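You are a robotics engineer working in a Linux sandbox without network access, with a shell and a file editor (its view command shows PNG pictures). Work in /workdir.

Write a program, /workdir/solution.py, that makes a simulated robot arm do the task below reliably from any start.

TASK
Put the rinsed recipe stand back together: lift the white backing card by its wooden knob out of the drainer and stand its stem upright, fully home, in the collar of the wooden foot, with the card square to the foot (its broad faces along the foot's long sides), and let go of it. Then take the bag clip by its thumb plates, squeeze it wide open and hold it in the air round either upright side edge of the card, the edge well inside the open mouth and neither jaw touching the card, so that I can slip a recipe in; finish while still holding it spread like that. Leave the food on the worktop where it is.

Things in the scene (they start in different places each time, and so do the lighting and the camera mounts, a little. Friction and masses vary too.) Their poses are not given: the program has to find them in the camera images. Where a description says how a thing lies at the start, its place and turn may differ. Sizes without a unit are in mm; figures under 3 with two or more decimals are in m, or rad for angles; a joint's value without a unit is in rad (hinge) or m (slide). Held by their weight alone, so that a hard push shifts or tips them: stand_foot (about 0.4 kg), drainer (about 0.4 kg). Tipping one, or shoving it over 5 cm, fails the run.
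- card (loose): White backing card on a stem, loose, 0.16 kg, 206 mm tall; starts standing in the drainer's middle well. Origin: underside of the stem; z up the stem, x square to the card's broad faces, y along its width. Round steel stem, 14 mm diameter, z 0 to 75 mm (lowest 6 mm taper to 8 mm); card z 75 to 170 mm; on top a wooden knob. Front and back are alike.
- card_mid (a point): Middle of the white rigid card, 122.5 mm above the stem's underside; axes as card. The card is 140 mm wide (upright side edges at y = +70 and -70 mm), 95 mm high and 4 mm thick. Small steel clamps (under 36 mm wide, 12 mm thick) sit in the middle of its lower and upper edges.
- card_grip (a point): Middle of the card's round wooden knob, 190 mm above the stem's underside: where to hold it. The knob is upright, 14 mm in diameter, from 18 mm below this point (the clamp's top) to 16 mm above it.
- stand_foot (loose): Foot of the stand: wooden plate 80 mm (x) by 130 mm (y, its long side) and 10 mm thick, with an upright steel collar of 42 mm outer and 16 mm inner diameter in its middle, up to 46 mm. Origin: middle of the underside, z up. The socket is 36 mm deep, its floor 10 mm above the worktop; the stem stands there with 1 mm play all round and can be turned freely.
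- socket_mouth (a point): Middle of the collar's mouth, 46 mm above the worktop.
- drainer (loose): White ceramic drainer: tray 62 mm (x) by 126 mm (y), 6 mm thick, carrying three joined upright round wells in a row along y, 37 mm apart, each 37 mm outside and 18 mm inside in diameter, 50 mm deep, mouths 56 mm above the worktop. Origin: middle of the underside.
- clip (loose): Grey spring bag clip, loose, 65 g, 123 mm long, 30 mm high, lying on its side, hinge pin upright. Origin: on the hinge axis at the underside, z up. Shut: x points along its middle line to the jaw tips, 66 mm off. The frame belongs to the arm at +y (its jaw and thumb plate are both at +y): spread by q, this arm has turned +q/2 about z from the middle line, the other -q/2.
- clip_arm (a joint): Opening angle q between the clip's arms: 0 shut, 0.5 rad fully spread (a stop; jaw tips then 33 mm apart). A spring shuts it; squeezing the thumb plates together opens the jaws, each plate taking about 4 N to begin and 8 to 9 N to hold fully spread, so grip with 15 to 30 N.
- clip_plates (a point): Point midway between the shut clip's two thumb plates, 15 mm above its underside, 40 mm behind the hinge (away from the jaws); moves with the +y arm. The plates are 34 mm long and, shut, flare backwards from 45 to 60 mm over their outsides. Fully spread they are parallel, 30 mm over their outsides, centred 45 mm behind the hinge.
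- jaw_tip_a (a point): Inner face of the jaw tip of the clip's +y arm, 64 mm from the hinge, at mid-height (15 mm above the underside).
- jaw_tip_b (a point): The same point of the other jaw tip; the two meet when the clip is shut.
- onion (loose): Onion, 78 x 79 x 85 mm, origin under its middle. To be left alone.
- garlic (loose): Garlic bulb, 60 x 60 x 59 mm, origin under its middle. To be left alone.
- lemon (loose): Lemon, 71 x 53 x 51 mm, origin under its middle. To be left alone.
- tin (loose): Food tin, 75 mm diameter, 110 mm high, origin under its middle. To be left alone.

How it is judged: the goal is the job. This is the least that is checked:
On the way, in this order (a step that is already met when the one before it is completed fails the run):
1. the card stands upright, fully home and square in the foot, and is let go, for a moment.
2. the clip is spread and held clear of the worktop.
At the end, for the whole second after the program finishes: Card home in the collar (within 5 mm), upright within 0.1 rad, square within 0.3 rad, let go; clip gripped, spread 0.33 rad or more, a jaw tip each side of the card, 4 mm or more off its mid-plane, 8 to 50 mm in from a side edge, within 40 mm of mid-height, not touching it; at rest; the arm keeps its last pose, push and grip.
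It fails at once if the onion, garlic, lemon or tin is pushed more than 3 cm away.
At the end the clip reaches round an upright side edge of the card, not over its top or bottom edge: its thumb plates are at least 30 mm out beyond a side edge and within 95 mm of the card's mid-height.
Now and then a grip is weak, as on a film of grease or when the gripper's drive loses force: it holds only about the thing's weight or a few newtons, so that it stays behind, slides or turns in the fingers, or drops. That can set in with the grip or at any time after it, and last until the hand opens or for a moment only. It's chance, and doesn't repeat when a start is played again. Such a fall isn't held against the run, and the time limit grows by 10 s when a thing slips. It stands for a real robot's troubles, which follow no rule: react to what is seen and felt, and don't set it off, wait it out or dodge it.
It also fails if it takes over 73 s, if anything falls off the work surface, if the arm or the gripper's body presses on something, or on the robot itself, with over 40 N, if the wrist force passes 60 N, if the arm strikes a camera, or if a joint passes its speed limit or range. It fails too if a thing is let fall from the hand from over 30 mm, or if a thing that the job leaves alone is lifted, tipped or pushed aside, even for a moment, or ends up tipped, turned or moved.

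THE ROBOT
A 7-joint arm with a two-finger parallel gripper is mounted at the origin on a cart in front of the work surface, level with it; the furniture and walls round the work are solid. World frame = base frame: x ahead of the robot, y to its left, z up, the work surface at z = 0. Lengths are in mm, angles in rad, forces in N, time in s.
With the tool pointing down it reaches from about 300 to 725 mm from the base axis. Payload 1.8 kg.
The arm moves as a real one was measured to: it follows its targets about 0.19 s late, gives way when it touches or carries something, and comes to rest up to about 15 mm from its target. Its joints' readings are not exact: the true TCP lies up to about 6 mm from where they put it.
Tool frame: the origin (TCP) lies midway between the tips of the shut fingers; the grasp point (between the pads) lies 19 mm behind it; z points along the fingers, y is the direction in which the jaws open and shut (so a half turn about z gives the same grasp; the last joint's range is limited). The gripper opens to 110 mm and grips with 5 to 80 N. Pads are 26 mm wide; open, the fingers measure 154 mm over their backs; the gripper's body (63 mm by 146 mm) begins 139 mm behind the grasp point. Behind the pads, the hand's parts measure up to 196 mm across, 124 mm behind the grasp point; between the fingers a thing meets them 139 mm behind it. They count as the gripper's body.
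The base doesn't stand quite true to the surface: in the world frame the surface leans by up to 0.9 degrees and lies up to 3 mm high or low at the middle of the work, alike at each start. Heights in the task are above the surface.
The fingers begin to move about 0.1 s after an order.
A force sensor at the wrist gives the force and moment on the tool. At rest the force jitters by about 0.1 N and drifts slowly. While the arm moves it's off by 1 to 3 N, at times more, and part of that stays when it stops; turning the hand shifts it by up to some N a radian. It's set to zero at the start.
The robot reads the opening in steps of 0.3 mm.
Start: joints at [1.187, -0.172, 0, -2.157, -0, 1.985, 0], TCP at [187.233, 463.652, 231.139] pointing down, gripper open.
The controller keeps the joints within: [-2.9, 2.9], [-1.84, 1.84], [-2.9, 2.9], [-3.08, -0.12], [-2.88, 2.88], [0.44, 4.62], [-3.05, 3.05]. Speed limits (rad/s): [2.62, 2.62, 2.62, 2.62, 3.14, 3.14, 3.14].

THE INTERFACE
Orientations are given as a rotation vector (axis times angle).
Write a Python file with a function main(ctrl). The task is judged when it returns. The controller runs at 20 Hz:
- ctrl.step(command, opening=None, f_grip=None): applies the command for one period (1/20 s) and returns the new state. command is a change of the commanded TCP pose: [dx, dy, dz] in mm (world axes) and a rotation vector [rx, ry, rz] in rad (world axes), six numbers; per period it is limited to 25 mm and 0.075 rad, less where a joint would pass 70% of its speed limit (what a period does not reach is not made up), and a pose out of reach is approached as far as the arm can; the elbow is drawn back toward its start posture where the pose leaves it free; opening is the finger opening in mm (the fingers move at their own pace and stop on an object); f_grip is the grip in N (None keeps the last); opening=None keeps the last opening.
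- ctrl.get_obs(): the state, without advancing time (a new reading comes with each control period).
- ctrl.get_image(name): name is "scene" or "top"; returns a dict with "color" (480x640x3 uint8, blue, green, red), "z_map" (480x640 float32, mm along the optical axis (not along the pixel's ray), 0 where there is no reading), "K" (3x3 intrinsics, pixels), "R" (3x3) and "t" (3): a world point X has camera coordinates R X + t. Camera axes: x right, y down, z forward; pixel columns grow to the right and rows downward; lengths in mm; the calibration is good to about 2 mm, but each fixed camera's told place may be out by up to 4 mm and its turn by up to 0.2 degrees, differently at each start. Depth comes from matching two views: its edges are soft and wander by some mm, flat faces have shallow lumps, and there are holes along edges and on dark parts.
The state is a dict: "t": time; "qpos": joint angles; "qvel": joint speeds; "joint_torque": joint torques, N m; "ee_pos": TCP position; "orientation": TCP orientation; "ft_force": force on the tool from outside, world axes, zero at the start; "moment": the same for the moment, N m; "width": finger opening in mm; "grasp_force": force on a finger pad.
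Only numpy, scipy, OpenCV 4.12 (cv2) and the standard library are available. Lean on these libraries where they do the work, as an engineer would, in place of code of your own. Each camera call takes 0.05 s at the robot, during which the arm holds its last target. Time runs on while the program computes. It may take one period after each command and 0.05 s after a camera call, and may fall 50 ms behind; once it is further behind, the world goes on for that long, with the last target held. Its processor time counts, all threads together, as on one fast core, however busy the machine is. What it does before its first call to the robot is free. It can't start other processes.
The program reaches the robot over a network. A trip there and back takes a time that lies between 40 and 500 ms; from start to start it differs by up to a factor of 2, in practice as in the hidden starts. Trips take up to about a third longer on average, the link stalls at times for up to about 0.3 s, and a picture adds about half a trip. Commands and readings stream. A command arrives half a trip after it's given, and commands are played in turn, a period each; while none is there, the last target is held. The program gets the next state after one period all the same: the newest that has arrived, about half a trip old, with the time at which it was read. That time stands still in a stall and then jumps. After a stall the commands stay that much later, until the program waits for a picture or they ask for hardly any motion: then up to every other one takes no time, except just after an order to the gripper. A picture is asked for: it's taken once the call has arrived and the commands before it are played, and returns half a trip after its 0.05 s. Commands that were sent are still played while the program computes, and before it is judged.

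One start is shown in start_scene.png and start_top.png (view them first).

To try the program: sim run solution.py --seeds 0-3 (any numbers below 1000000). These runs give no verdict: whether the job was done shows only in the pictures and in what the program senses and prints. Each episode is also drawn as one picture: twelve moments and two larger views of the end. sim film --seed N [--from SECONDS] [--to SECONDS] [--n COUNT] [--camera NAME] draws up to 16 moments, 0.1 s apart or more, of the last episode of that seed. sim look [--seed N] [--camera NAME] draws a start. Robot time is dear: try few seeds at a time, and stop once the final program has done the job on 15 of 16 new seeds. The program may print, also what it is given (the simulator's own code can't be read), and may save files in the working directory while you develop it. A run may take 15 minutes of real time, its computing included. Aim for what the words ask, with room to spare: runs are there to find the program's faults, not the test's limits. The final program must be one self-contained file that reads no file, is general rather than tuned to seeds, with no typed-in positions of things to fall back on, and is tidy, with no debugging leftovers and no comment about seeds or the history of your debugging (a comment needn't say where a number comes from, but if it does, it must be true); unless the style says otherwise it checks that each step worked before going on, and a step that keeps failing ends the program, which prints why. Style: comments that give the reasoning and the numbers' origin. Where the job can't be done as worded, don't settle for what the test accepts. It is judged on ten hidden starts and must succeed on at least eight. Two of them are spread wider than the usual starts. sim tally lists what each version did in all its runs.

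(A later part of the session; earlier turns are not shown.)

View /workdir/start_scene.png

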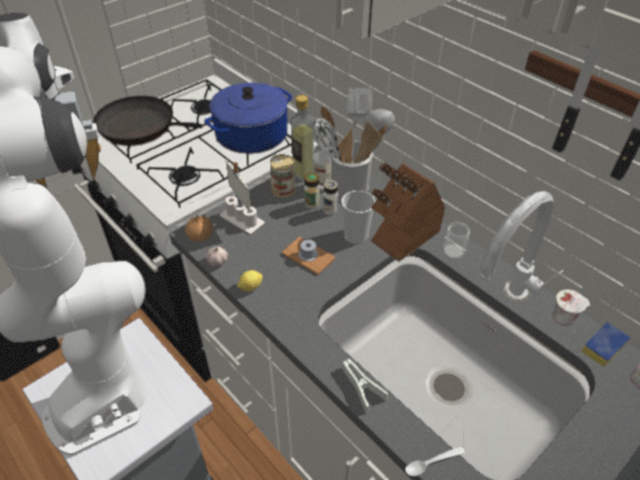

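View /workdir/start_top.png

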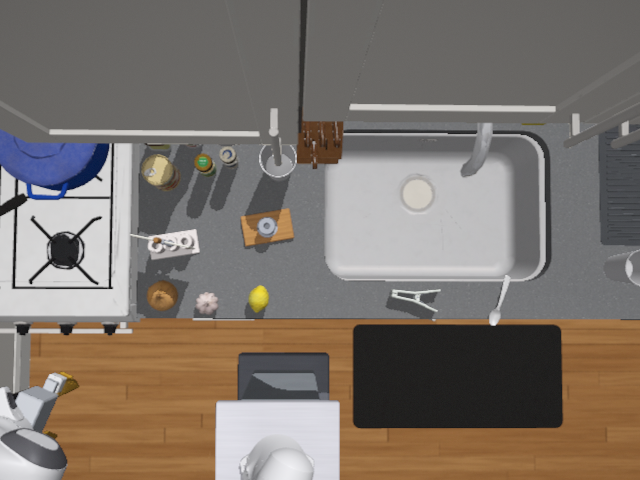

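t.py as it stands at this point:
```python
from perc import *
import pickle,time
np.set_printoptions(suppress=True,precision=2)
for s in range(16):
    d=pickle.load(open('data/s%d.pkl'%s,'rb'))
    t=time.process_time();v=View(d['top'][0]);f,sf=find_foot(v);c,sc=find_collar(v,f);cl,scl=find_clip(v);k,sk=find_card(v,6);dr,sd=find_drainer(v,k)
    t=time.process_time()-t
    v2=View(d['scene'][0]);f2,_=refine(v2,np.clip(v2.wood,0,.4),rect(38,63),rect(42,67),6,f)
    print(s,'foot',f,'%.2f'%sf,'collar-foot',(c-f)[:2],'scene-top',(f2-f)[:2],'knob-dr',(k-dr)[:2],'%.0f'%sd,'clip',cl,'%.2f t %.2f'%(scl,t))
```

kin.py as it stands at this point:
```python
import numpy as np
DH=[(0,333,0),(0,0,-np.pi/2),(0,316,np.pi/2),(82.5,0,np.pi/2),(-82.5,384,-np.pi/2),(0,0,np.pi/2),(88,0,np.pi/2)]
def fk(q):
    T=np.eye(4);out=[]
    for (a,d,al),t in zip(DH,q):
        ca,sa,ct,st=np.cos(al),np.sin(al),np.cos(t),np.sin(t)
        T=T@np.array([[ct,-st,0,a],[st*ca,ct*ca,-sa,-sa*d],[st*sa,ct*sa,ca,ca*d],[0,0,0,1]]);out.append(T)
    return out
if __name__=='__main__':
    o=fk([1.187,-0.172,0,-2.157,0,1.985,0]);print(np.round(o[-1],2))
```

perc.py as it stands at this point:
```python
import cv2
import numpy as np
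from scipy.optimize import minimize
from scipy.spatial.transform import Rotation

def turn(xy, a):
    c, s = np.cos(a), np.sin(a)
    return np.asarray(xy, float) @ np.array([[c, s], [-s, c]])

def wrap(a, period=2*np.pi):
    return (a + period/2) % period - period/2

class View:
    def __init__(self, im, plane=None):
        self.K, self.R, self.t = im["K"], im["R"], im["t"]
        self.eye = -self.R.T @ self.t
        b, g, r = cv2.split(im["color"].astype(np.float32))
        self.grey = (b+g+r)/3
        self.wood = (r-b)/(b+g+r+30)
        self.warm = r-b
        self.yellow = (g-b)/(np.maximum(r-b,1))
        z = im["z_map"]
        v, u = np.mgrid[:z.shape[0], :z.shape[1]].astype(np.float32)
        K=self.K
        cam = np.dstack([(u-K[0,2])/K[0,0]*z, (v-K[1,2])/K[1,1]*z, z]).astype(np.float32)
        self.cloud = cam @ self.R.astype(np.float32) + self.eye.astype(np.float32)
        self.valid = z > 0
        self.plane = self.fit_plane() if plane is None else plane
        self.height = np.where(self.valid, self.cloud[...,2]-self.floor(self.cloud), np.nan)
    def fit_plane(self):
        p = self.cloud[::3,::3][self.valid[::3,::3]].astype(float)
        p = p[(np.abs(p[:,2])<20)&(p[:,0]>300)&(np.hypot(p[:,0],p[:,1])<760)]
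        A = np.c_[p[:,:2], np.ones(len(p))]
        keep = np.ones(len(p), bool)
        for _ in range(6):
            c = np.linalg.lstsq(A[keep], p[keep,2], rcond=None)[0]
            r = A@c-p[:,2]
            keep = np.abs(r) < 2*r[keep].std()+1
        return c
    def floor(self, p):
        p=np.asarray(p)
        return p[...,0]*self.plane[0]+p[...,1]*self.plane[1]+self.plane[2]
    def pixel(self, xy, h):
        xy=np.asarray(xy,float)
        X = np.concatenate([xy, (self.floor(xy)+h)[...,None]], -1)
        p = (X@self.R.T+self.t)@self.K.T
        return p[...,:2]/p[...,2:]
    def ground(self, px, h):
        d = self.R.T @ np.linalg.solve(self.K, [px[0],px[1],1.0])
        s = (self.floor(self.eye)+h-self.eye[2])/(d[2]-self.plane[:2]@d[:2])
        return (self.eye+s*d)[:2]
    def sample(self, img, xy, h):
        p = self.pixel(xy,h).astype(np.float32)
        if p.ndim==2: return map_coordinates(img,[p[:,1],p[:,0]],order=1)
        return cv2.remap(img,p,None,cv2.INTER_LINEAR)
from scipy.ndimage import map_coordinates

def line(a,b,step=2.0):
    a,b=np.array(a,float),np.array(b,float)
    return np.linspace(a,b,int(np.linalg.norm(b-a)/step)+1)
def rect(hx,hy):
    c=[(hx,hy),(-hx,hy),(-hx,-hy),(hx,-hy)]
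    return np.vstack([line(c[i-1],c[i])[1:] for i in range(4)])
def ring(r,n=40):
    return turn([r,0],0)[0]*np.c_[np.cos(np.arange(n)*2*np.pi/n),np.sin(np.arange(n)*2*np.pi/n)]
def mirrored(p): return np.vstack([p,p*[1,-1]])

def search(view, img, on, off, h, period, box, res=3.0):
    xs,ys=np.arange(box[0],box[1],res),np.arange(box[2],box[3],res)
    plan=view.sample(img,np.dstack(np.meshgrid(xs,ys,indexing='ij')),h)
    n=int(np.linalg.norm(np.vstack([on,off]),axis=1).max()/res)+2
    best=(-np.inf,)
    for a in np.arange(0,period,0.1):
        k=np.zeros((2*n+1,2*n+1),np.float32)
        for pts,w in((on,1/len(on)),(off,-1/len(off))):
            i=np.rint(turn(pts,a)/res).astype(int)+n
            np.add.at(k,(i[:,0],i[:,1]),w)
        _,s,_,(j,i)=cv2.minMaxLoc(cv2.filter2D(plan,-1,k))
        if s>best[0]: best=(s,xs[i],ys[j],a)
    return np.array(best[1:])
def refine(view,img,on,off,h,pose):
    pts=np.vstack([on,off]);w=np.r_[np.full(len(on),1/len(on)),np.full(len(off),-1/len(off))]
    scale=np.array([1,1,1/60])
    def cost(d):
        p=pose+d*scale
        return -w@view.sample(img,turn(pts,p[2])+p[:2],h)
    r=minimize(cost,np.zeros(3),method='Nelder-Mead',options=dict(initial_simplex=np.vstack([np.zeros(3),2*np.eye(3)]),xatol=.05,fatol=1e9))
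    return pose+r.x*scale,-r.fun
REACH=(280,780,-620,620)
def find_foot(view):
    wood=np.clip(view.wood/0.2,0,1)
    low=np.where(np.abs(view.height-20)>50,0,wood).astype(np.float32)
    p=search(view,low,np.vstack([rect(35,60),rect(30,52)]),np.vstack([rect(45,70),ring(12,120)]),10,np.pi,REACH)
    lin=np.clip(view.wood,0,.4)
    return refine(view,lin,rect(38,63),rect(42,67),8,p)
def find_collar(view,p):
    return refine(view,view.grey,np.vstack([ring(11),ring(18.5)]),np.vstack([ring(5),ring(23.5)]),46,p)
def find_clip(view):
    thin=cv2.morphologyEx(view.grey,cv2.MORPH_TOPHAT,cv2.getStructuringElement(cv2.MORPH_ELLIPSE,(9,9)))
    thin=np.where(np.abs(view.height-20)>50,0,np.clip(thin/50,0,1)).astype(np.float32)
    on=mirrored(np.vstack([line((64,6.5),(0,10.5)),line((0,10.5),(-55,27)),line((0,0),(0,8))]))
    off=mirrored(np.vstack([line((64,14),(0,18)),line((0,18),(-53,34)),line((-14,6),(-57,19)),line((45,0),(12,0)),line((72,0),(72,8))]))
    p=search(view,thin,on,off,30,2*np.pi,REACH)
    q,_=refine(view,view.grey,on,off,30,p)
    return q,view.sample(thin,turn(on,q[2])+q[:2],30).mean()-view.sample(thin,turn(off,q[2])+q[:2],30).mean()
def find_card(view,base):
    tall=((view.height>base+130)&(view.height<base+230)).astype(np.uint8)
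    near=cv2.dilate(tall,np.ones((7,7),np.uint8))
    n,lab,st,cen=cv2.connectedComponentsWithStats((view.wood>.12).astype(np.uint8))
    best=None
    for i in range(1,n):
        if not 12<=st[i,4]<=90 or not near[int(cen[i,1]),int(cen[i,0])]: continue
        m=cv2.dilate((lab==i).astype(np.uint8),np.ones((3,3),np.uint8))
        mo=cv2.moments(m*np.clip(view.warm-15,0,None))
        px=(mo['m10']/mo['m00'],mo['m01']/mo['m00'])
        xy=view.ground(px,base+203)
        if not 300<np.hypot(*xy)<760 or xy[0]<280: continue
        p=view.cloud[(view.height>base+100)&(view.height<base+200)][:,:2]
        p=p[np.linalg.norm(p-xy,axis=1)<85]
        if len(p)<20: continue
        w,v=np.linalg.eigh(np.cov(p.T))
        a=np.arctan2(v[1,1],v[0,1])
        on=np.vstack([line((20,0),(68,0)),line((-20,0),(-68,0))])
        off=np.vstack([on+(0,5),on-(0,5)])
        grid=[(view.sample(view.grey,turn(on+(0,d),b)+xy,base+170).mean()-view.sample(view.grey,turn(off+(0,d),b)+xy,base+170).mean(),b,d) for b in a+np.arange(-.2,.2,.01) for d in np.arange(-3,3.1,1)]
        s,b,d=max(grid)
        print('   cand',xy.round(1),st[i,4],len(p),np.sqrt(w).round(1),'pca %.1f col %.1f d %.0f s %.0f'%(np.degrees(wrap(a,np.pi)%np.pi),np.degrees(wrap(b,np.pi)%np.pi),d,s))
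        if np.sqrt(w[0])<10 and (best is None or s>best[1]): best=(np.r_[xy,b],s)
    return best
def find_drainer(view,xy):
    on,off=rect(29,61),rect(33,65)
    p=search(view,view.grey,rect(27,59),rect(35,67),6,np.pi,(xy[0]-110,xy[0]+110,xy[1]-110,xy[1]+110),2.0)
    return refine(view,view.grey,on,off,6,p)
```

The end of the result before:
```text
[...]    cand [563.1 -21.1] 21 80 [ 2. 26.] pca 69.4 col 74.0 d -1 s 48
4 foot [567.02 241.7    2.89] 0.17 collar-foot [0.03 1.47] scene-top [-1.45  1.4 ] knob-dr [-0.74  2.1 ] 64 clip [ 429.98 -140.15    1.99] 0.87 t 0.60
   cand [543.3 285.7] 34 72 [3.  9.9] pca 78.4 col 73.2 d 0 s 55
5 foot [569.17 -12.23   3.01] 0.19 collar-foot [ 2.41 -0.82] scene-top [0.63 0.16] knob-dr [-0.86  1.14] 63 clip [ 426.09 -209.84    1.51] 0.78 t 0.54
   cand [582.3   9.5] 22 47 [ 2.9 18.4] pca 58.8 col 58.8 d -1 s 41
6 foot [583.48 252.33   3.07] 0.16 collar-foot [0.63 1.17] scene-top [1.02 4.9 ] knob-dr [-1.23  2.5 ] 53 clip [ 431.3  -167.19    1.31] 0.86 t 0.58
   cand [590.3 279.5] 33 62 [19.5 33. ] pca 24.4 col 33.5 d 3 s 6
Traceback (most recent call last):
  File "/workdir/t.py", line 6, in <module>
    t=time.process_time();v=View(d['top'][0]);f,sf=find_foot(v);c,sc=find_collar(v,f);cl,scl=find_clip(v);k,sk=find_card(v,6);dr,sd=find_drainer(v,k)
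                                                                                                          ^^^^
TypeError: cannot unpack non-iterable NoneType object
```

```bash
cd /workdir; python3 - <<'E'
s=open('perc.py').read()
a=s.index("        p=view.cloud[(view.height>base+100)");b=s.index("    return best\ndef find_drainer")
s=s[:a]+'''        on=np.vstack([line((14,0),(68,0),3),line((-14,0),(-68,0),3)])
        angs=np.arange(0,np.pi,.015)
        pts=np.stack([turn(on,b) for b in angs])+xy
        nrm=np.c_[-np.sin(angs),np.cos(angs)][:,None]
        up=view.sample(raised,pts,base+170).mean(1)
        g=np.stack([view.sample(view.grey,pts+d*nrm,base+170).mean(1) for d in range(-8,9)])
        ridge=(g[5:-5]-(g[:-10]+g[10:])/2)
        sc=ridge.max(0)*up;j=sc.argmax()
        print('   cand',xy.round(1),st[i,4],'ang %.1f d %d ridge %.0f up %.2f'%(np.degrees(angs[j]),ridge[:,j].argmax()-3,ridge[:,j].max(),up[j]))
        if best is None or sc[j]>best[1]: best=(np.r_[xy,angs[j]],sc[j])
'''+s[b:]
s=s.replace("    near=cv2.dilate(tall,np.ones((7,7),np.uint8))","    near=cv2.dilate(tall,np.ones((9,9),np.uint8))\n    raised=cv2.dilate((~(view.height<base+70)).astype(np.float32),np.ones((3,3),np.uint8))")
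open('perc.py','w').write(s)
E
python3 t.py
```

```text
   cand [571.6  56.3] 25 ang 116.9 d -1 ridge 58 up 1.00
0 foot [530.49 248.26   2.85] 0.18 collar-foot [0.06 1.53] scene-top [-4.44  1.34] knob-dr [-1.04  1.41] 70 clip [ 406.55 -219.71    1.65] 0.91 t 0.55
   cand [557.5 220.3] 34 ang 74.8 d -1 ridge 59 up 1.00
1 foot [591.58  37.65   0.27] 0.20 collar-foot [1.81 0.93] scene-top [ 3.94 -4.17] knob-dr [-0.98  0.41] 70 clip [ 418.52 -231.64    1.33] 0.84 t 0.51
   cand [585.6  83. ] 28 ang 73.9 d -1 ridge 59 up 1.00
2 foot [598.75 248.84   2.9 ] 0.19 collar-foot [0.2  1.42] scene-top [-7.88  0.74] knob-dr [-1.02  1.55] 79 clip [ 435.42 -240.21    1.99] 0.84 t 0.60
   cand [561.2 195.1] 31 ang 73.9 d 0 ridge 54 up 1.00
3 foot [533.8  -24.82   0.05] 0.18 collar-foot [0.78 4.64] scene-top [4.03 6.97] knob-dr [-0.5   1.54] 83 clip [ 421.14 -157.89    1.59] 0.85 t 0.60
   cand [563.1 -21.1] 21 ang 73.9 d -1 ridge 46 up 1.00
4 foot [567.02 241.7    2.89] 0.17 collar-foot [0.03 1.47] scene-top [-1.45  1.4 ] knob-dr [-0.74  2.1 ] 64 clip [ 429.98 -140.15    1.99] 0.87 t 0.59
   cand [543.3 285.7] 34 ang 73.9 d 0 ridge 52 up 0.94
5 foot [569.17 -12.23   3.01] 0.19 collar-foot [ 2.41 -0.82] scene-top [0.63 0.16] knob-dr [-0.86  1.14] 63 clip [ 426.09 -209.84    1.51] 0.78 t 0.60
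   cand [582.3   9.5] 22 ang 58.4 d -1 ridge 38 up 1.00
6 foot [583.48 252.33   3.07] 0.16 collar-foot [0.63 1.17] scene-top [1.02 4.9 ] knob-dr [-1.23  2.5 ] 53 clip [ 431.3  -167.19    1.31] 0.86 t 0.50
   cand [590.3 279.5] 33 ang 83.4 d -1 ridge 59 up 1.00
7 foot [572.66  60.32   2.98] 0.19 collar-foot [2.22 0.98] scene-top [-5.64 -2.6 ] knob-dr [-1.99  0.85] 69 clip [ 428.33 -227.94    2.02] 0.85 t 0.51
   cand [535.   75.1] 25 ang 76.5 d -1 ridge 40 up 1.00
8 foot [545.31 240.79   0.17] 0.18 collar-foot [-0.03  1.18] scene-top [5.54 1.53] knob-dr [-0.53  1.44] 62 clip [ 418.37 -143.47    1.34] 0.84 t 0.60
   cand [551.1 202.9] 30 ang 73.1 d -1 ridge 42 up 1.00
9 foot [557.21   7.52   0.17] 0.19 collar-foot [2.31 1.18] scene-top [-7.49  2.1 ] knob-dr [-1.38  1.2 ] 63 clip [ 430.87 -120.74    1.43] 0.94 t 0.59
   cand [583.   50.9] 22 ang 113.4 d -1 ridge 57 up 1.00
10 foot [589.79 240.66   2.93] 0.16 collar-foot [0.35 1.36] scene-top [1.15 1.23] knob-dr [-1.01  1.09] 68 clip [ 419.24 -140.06    1.39] 0.89 t 0.59
   cand [581.5  13.5] 24 ang 78.2 d -1 ridge 56 up 1.00
11 foot [581.04 266.57   2.86] 0.19 collar-foot [0.19 1.43] scene-top [-0.94 -1.65] knob-dr [-0.96  1.99] 77 clip [ 411.35 -269.84    1.58] 0.94 t 0.62
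   cand [526.7 231.4] 31 ang 54.1 d 0 ridge 65 up 1.00
12 foot [605.12  41.91   2.95] 0.18 collar-foot [2.3  1.12] scene-top [ 2.34 -3.64] knob-dr [-1.15  0.85] 64 clip [ 415.72 -219.22    1.62] 0.86 t 0.62
   cand [732.1 -83.8] 12 ang 99.7 d 0 ridge 10 up 0.66
   cand [576.8 228.1] 33 ang 49.8 d 0 ridge 62 up 1.00
13 foot [486.41  60.71   3.  ] 0.16 collar-foot [-1.6   2.44] scene-top [-5.06 -3.42] knob-dr [-1.29  0.98] 71 clip [ 410.78 -215.48    1.51] 0.93 t 0.58
   cand [622.4 270.1] 42 ang 104.0 d -1 ridge 93 up 1.00
14 foot [520.41  -0.78   0.22] 0.18 collar-foot [0.23 1.1 ] scene-top [2.8  1.86] knob-dr [-1.51  0.42] 70 clip [ 425.69 -234.99    1.33] 0.87 t 0.57
   cand [583.3  64. ] 22 ang 91.1 d 0 ridge 55 up 1.00
15 foot [540.11 265.91   2.87] 0.16 collar-foot [0.39 1.47] scene-top [ 2.88 -5.39] knob-dr [-0.43  1.82] 55 clip [ 420.74 -300.44    1.47] 0.90 t 0.55
```

```bash
cd /workdir; cat perc.py > e1.py; cat >> e1.py <<'E'
import pickle
LOG=[];IM=[]
def down(psi): return Rotation.from_euler('z',psi)*Rotation.from_euler('x',np.pi)
class Arm:
    def __init__(s,c):
        s.c=c;s.o=c.get_obs();s.p=s.o['ee_pos'].copy();s.R=Rotation.from_rotvec(s.o['orientation'])
    def step(s,p=None,R=None,**k):
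        p=s.p if p is None else p;R=s.R if R is None else R
        s.o=s.c.step(np.r_[p-s.p,(R*s.R.inv()).as_rotvec()],**k);s.p=p.copy();s.R=R
        LOG.append((s.p,s.R.as_rotvec(),s.o))
    def move(s,p,R=None,T=1,**k):
        p=np.array(p,float);R=s.R if R is None else R
        p0,R0=s.p,s.R;w=(R*R0.inv()).as_rotvec();n=int(T*20)
        for i in range(1,n+1):
            u=i/n;u=u*u*(3-2*u);s.step(p0+u*(p-p0),Rotation.from_rotvec(u*w)*R0,**k)
    def wait(s,T,**k):
        for i in range(int(T*20)): s.step(**k)
def main(ctrl):
    a=Arm(ctrl);v=View(ctrl.get_image('top'));k,_=find_card(v,6);f,_=find_foot(v)
    psi=k[2]%np.pi
    a.move([440,300,260],down(psi),2,opening=60);a.wait(1)
    a.move([k[0],k[1],245],None,1.5);a.wait(1.5)
    IM.append((ctrl.get_image('top'),ctrl.get_image('scene'),a.o))
    for ax in range(3):
        d=np.eye(3)[ax]
        a.move(a.p+d*(-10 if ax==0 else 10),None,2);a.wait(.5);a.move(a.p-d*(-10 if ax==0 else 10),None,2);a.wait(.5)
    pickle.dump((LOG,IM,k,f),open('/workdir/e1.pkl','wb'))
E
sim run e1.py --seeds 0; cat > pl.py <<'E'
import numpy as np,cv2
def plot(t,series,name='m.png',W=1800,H=190):
    rows=[]
    for title,Y in series:
        Y=np.array(Y,float).reshape(len(t),-1);im=np.full((H,W,3),255,np.uint8);lo,hi=np.nanmin(Y),np.nanmax(Y)+1e-6
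        X=((t-t[0])/(t[-1]-t[0])*(W-70)+60)
        for tt in range(int(t[0])+1,int(t[-1])+1):
            x=int((tt-t[0])/(t[-1]-t[0])*(W-70)+60);cv2.line(im,(x,0),(x,H),(225,225,225));cv2.putText(im,str(tt),(x,H-2),0,.35,(0,0,0))
        for g in np.linspace(lo,hi,5):
            y=int(H-12-(g-lo)/(hi-lo)*(H-24));cv2.line(im,(60,y),(W,y),(225,225,225));cv2.putText(im,'%.3g'%g if abs(g)<100 else '%.1f'%g,(0,y+4),0,.4,(0,0,0))
        for j,c in zip(range(Y.shape[1]),[(0,0,255),(0,160,0),(255,0,0),(0,0,0),(200,0,200),(0,180,180),(180,180,0)]):
            cv2.polylines(im,[np.c_[X,H-12-(Y[:,j]-lo)/(hi-lo)*(H-24)].astype(np.int32)],False,c,1,cv2.LINE_AA)
        cv2.putText(im,title,(70,14),0,.5,(0,0,0));rows.append(im)
    cv2.imwrite(name,np.vstack(rows))
E
python3 - <<'E'
import pickle,numpy as np,cv2
from pl import plot
from scipy.spatial.transform import Rotation as Ro
L,IM,k,f=pickle.load(open('e1.pkl','rb'))
t=np.array([l[2]['t'] for l in L]);c=np.array([l[0] for l in L]);p=np.array([l[2]['ee_pos'] for l in L])
er=np.array([(Ro.from_rotvec(l[2]['orientation'])*Ro.from_rotvec(l[1]).inv()).as_rotvec() for l in L])
g=lambda k:np.array([l[2][k] for l in L])
plot(t,[('p-c',np.clip(p-c,-15,15)),('c-cend',np.clip(c-c[-1],-15,15)),('p-pend',np.clip(p-c[-1],-15,15)),('rot err',np.clip(er,-.04,.04)),('F',g('ft_force')),('M',g('moment')),('w',g('width'))])
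cv2.imwrite('m2.png',cv2.resize(np.hstack([IM[0][0]['color'],IM[0][1]['color']]),None,fx=1.5,fy=1.5,interpolation=cv2.INTER_CUBIC))
E
```

View /workdir/m.png

View /workdir/m2.png

```text
seed 0: ran (22.81 s, 0.1 s of it while the program computed)
  peaks (forces smoothed over 0.04 s; joint_speed as a share of its limit): {'wrist_N': 1.04, 'joint_speed': 0.34}
  printed:
       cand [571.6  56.3] 25 ang 116.9 d -1 ridge 58 up 1.00
seed 0 drawn, picture: /workdir/pics/film_19_0.png
1 run
```

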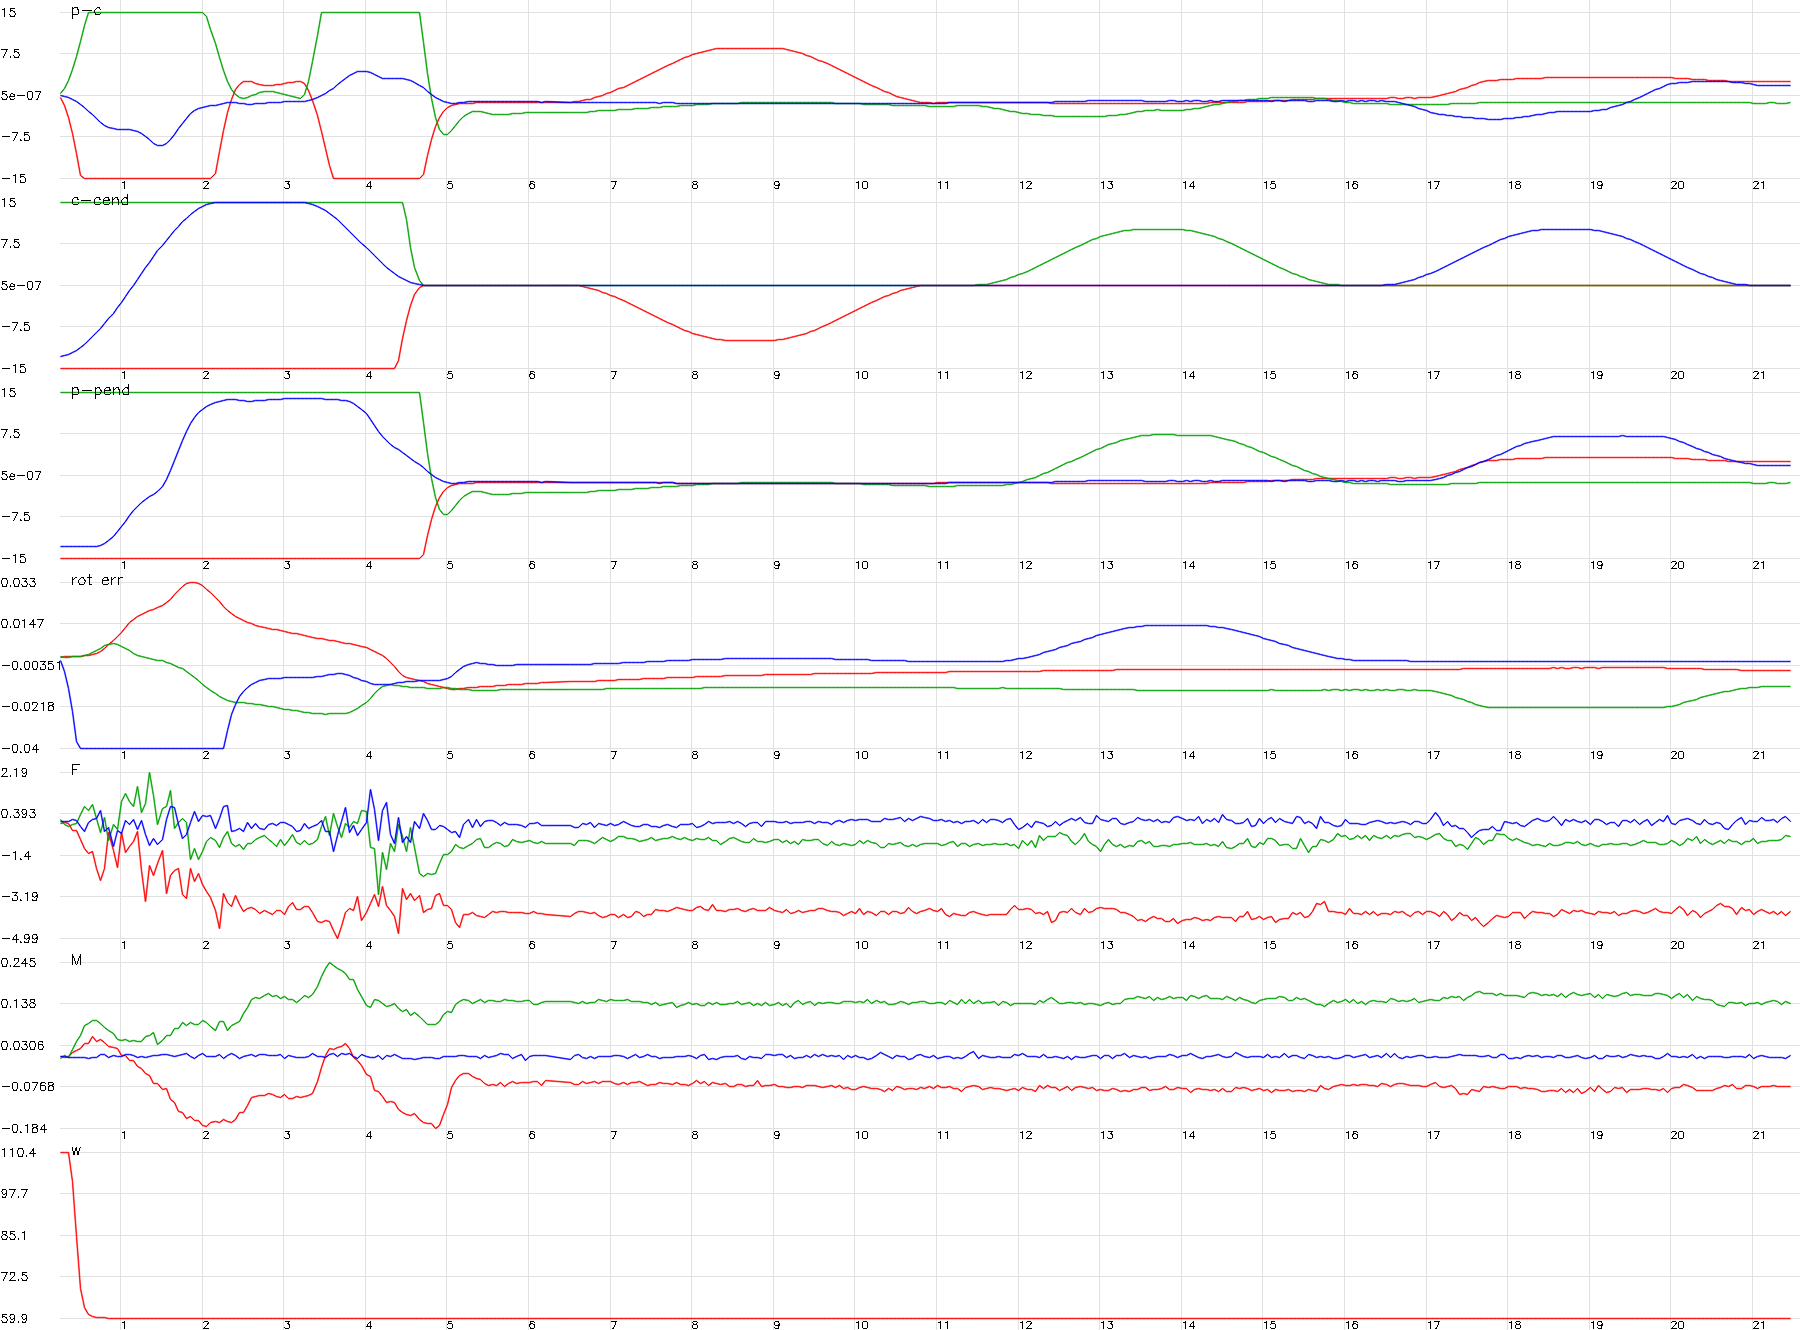

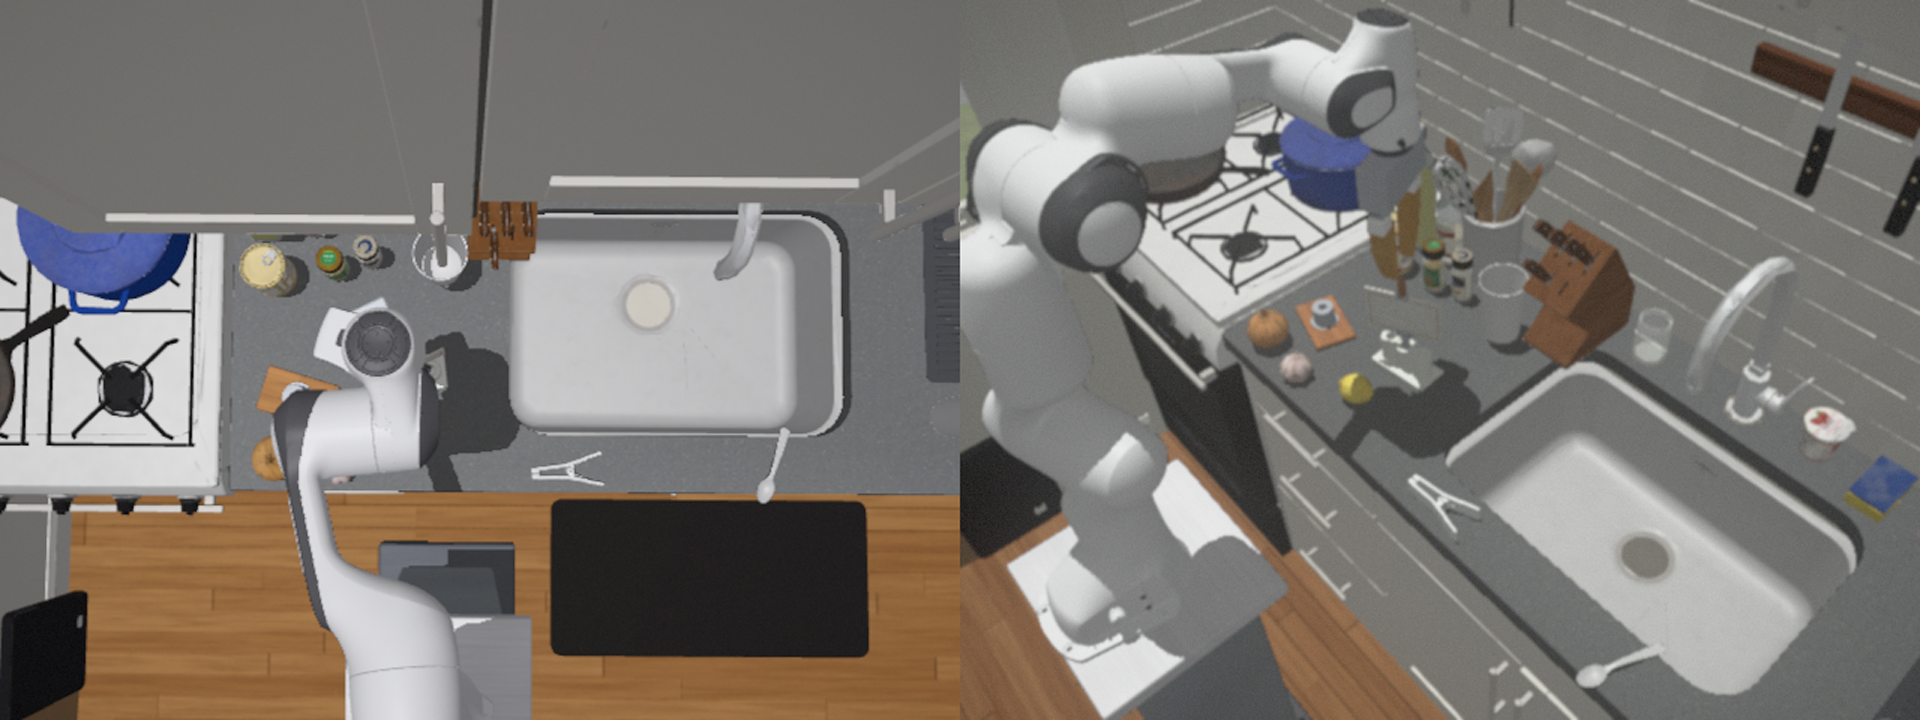

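```bash
cd /workdir; cat >> kin.py <<'E'
from scipy.spatial.transform import Rotation as Ro
def tcp(q):
    o=fk(q);T=o[-1];p=T[:3,3]+348.3*T[:3,2]
    J=np.array([np.r_[np.cross(t[:3,2],p-t[:3,3]),t[:3,2]] for t in o]).T
    return p,Ro.from_matrix(T[:3,:3]),J
Q0=np.array([1.187,-0.172,0,-2.157,0,1.985,0])
def ik(p,R,q,null=0.0):
    q=q.copy()
    for i in range(6):
        a,B,J=tcp(q);e=np.r_[p-a,(R*B.inv()).as_rotvec()];Ji=np.linalg.pinv(J)
        q+=Ji@e
    return q
E
python3 - <<'E'
import pickle,numpy as np,cv2
from pl import plot
from kin import *
np.set_printoptions(suppress=True,precision=4,linewidth=150)
L,IM,k,f=pickle.load(open('e1.pkl','rb'))
t=np.array([l[2]['t'] for l in L]);g=lambda k:np.array([l[2][k] for l in L])
q=g('qpos');print(np.abs(np.array([tcp(x)[0] for x in q])-g('ee_pos')).max(0),(tcp(q[-1])[1]*Ro.from_rotvec(g('orientation')[-1]).inv()).as_rotvec())
qc=np.array([ik(l[0],Ro.from_rotvec(l[1]),l[2]['qpos']) for l in L])
e=qc-q;m=t>4.5
tau=g('joint_torque')
plot(t[m],[('e246',np.clip(e[m][:,[1,3,5]],-.03,.03)),('q246',(q-q[-1])[m][:,[1,3,5]]),('qc246',(qc-q[-1])[m][:,[1,3,5]]),('e1357',np.clip(e[m][:,[0,2,4,6]],-.03,.03)),('q1357',np.clip((q-q[-1])[m][:,[0,2,4,6]],-.04,.04)),('tau',(tau-tau[-1])[m])],H=230)
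print(q[::20])
E
```

View /workdir/m.png

```text
[0. 0. 0.] [-0.  0. -0.]
[[ 1.187  -0.1729 -0.001  -2.1562  0.      1.9856  0.    ]
 [ 1.1075 -0.191  -0.1376 -2.1562 -0.0177  1.9842 -0.497 ]
 [ 0.9167 -0.1295 -0.2942 -2.0403 -0.0329  1.9442 -1.3621]
 [ 0.832  -0.1104 -0.2239 -2.0208 -0.0329  1.9381 -1.4104]
 [ 0.6044 -0.0901 -0.2942 -2.0127 -0.0329  1.9378 -1.705 ]
 [ 0.3975  0.0288 -0.3001 -1.8973 -0.0069  1.9378 -1.9369]
 [ 0.2967  0.0288 -0.1994 -1.8966 -0.0069  1.9379 -1.9368]
 [ 0.2491  0.0288 -0.1505 -1.8966 -0.0069  1.9378 -1.9368]
 [ 0.208   0.0288 -0.1081 -1.8966 -0.0069  1.9378 -1.9369]
 [ 0.1793  0.0288 -0.0793 -1.8966 -0.0069  1.9379 -1.9369]
 [ 0.1588  0.0288 -0.0598 -1.8966 -0.0069  1.9378 -1.9368]
 [ 0.1446  0.0288 -0.0458 -1.8961 -0.0069  1.9378 -1.9368]
 [ 0.1382  0.0288 -0.0335 -1.8957 -0.0069  1.9379 -1.9368]
 [ 0.1381  0.0299 -0.0238 -1.8941 -0.0069  1.9378 -1.9368]
 [ 0.1352  0.0301 -0.0216 -1.8939 -0.0069  1.9378 -1.9369]
 [ 0.1251  0.0301 -0.0216 -1.8939 -0.0069  1.9378 -1.9368]
 [ 0.1207  0.0301 -0.0216 -1.8939 -0.0069  1.9378 -1.9368]
 [ 0.1189  0.0301 -0.02   -1.889  -0.0069  1.9378 -1.9368]
 [ 0.1172  0.0301 -0.0183 -1.8756 -0.0069  1.9273 -1.9368]
 [ 0.1161  0.0301 -0.0171 -1.8749 -0.0069  1.9267 -1.9368]
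 [ 0.1152  0.0358 -0.0163 -1.8749 -0.0069  1.9267 -1.9368]]
```

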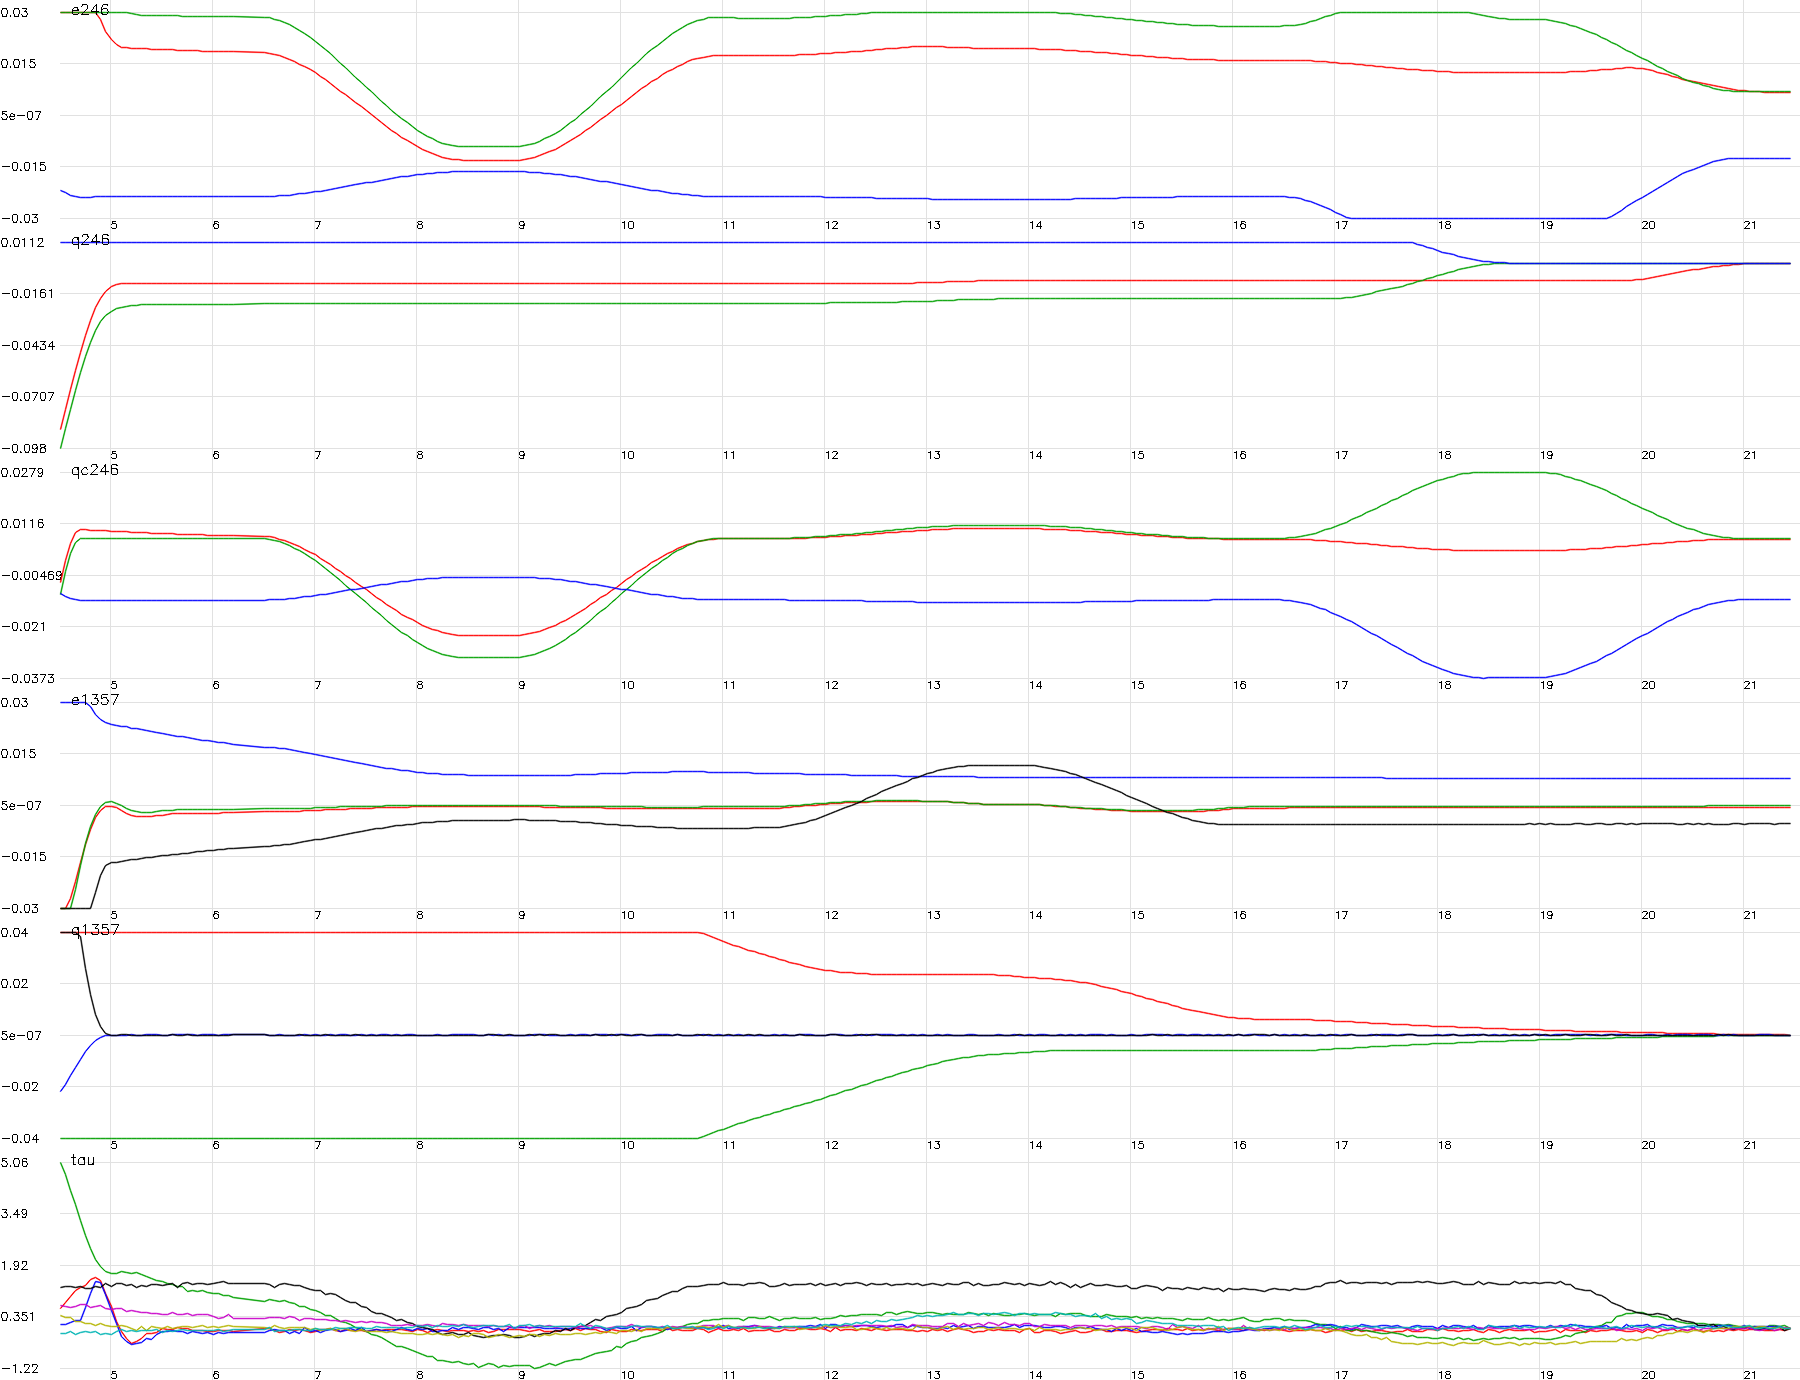

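```bash
cd /workdir; python3 - <<'E'
s=open('e1.py').read()
a=s.index("    psi=k[2]%np.pi")
s=s[:a]+'''    c=np.array([500,120,270.]);R=down(np.pi/2)
    a.move(c,R,2.2,opening=60);a.wait(.5)
    for i in range(300):
        t=i/20;r=min(1,t)
        d=r*np.array([22*np.sin(t*2*np.pi/5),18*np.sin(t*2*np.pi/3.7),16*np.sin(t*2*np.pi/3.1)])
        w=r*np.array([.06*np.sin(t*2*np.pi/4.3),.06*np.sin(t*2*np.pi/6.1),.07*np.sin(t*2*np.pi/2.9)])
        a.step(c+d,Rotation.from_rotvec(w)*R)
    pickle.dump((LOG,IM,k,f),open('/workdir/e2_%d.pkl'%int(k[1]),'wb'))
'''
open('e2.py','w').write(s)
E
sim run e2.py --seeds 1-2; ls *.pkl
cat > id.py <<'E'
import pickle,numpy as np,cv2,sys,glob
from pl import plot
from kin import *
np.set_printoptions(suppress=True,precision=2,linewidth=150)
def jfl(q,d=107):
    o=fk(q);T=o[-1];p=T[:3,3]+d*T[:3,2]
    return np.array([np.r_[np.cross(t[:3,2],p-t[:3,3])/1000,t[:3,2]] for t in o]).T
for fn in glob.glob('e2_*.pkl'):
    L,IM,k,f=pickle.load(open(fn,'rb'))
    t=np.array([l[2]['t'] for l in L]);g=lambda k:np.array([l[2][k] for l in L])
    q=g('qpos');qd=g('qvel');tau=g('joint_torque')
    print(fn,np.diff(t).max(),np.diff(t).min())
    for lag in (1,2,3,4):
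        idx=np.arange(70,len(t))
        e=np.array([ik(L[i-lag][0],Ro.from_rotvec(L[i-lag][1]),q[i])-q[i] for i in idx])
        J=np.array([jfl(q[i]) for i in idx])
        A=[];
        for n,i in enumerate(idx):
            Jv,Jw=J[n][:3],J[n][3:]
            G=np.kron(np.eye(7),np.r_[1,q[i,[1,2,3,4,5]]-q[-1,[1,2,3,4,5]]])
            A.append(np.c_[np.diag(e[n]),Jv.T@Jv@e[n],Jw.T@Jw@e[n],-np.diag(qd[i]),-Jv.T@Jv@qd[i],-Jw.T@Jw@qd[i],G])
        A=np.vstack(A);b=tau[idx].ravel();c=np.linalg.lstsq(A,b,rcond=None)[0]
        print(lag,(A@c-b).std().round(3),c[:9],c[9:18])
    Kq=np.array([40,30,50,25,35,25,10.]);Kx=np.array([400]*3+[15]*3);Dq=np.array([4,6,5,5,3,2,1.]);Dx=np.array([37]*3+[2]*3)
    lag=2;e=np.array([ik(L[i-lag][0],Ro.from_rotvec(L[i-lag][1]),q[i])-q[i] for i in idx])
    tc=np.array([Kq*e[n]+J[n].T@(Kx*(J[n]@e[n]))-Dq*qd[i]-J[n].T@(Dx*(J[n]@qd[i])) for n,i in enumerate(idx)])
    for j in range(7):
        v=qd[idx,j];print(j+1,'%.2f %.2f'%(np.median(tc[v>.008,j]),np.median(tc[v<-.008,j])),end=' | ')
    print()
plot(t[idx],[('j%d'%(j+1),np.c_[tc[:,j],qd[idx,j]*15]) for j in range(7)])
E
python3 id.py
```

View /workdir/m.png

```text
seed 1: ran (19.29 s, 0.09 s of it while the program computed)
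  peaks (forces smoothed over 0.04 s; joint_speed as a share of its limit): {'wrist_N': 1.05, 'joint_speed': 0.27}
  printed:
       cand [557.5 220.3] 34 ang 74.8 d -1 ridge 59 up 1.00
seed 2: ran (19.33 s, 0.18 s of it while the program computed)
  peaks (forces smoothed over 0.04 s; joint_speed as a share of its limit): {'wrist_N': 1.05, 'joint_speed': 0.27}
  printed:
       cand [585.6  83. ] 28 ang 73.9 d -1 ridge 59 up 1.00
seed 1 drawn, picture: /workdir/pics/film_21_1.png
seed 2 drawn, picture: /workdir/pics/film_21_2.png
2 run
e1.pkl
e2_220.pkl
e2_83.pkl
e2_220.pkl 0.05000000000000071 0.04999999999999716
1 0.115 [  9.31  23.58  22.76  22.66  31.01  20.99   6.92 331.82  12.33] [ 9.98  5.53  4.67  6.86  5.14  2.59  0.46 52.18  2.21]
2 0.085 [ 24.09  25.48  39.22  24.72  32.12  22.1    8.28 368.94  14.69] [ 9.3   5.69  6.1   6.36  4.48  2.11  0.97 44.04  2.2 ]
3 0.076 [ 43.7   30.59  58.17  26.96  33.97  23.51   8.64 380.15  16.7 ] [ 8.19  6.39  6.79  5.69  3.7   1.53  1.04 27.32  1.97]
4 0.098 [ 68.69  39.33  73.74  29.17  36.73  25.2    8.02 360.55  18.  ] [6.63 7.2  5.95 4.83 2.67 0.74 0.72 5.17 1.52]
1 0.95 -0.04 | 2 0.95 -1.72 | 3 0.51 -1.09 | 4 1.20 -0.88 | 5 1.04 -0.97 | 6 0.61 -1.19 | 7 0.57 -0.39 | 
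e2_83.pkl 0.05000000000000071 0.04999999999999716
1 0.098 [ 15.38  23.69  31.26  23.24  31.13  21.87   7.96 354.86  13.75] [ 9.66  5.44  5.74  6.43  4.68  2.48  0.84 49.73  2.27]
2 0.075 [ 32.29  26.92  49.62  25.32  32.6   23.17   8.87 380.65  15.96] [ 8.78  5.88  6.9   5.85  4.01  1.95  1.14 37.13  2.14]
3 0.083 [ 53.99  33.85  68.2   27.5   35.01  24.81   8.72 375.91  17.56] [ 7.52  6.73  6.93  5.1   3.18  1.26  0.99 16.97  1.77]
4 0.117 [ 79.4   44.33  78.79  29.68  38.42  26.69   7.95 341.01  18.23] [ 5.61  7.37  5.15  4.21  2.01  0.31  0.55 -6.21  1.21]
1 0.83 -0.02 | 2 0.88 -1.48 | 3 0.29 -0.83 | 4 1.10 -0.79 | 5 0.98 -0.92 | 6 0.55 -1.12 | 7 0.50 -0.33 |
```

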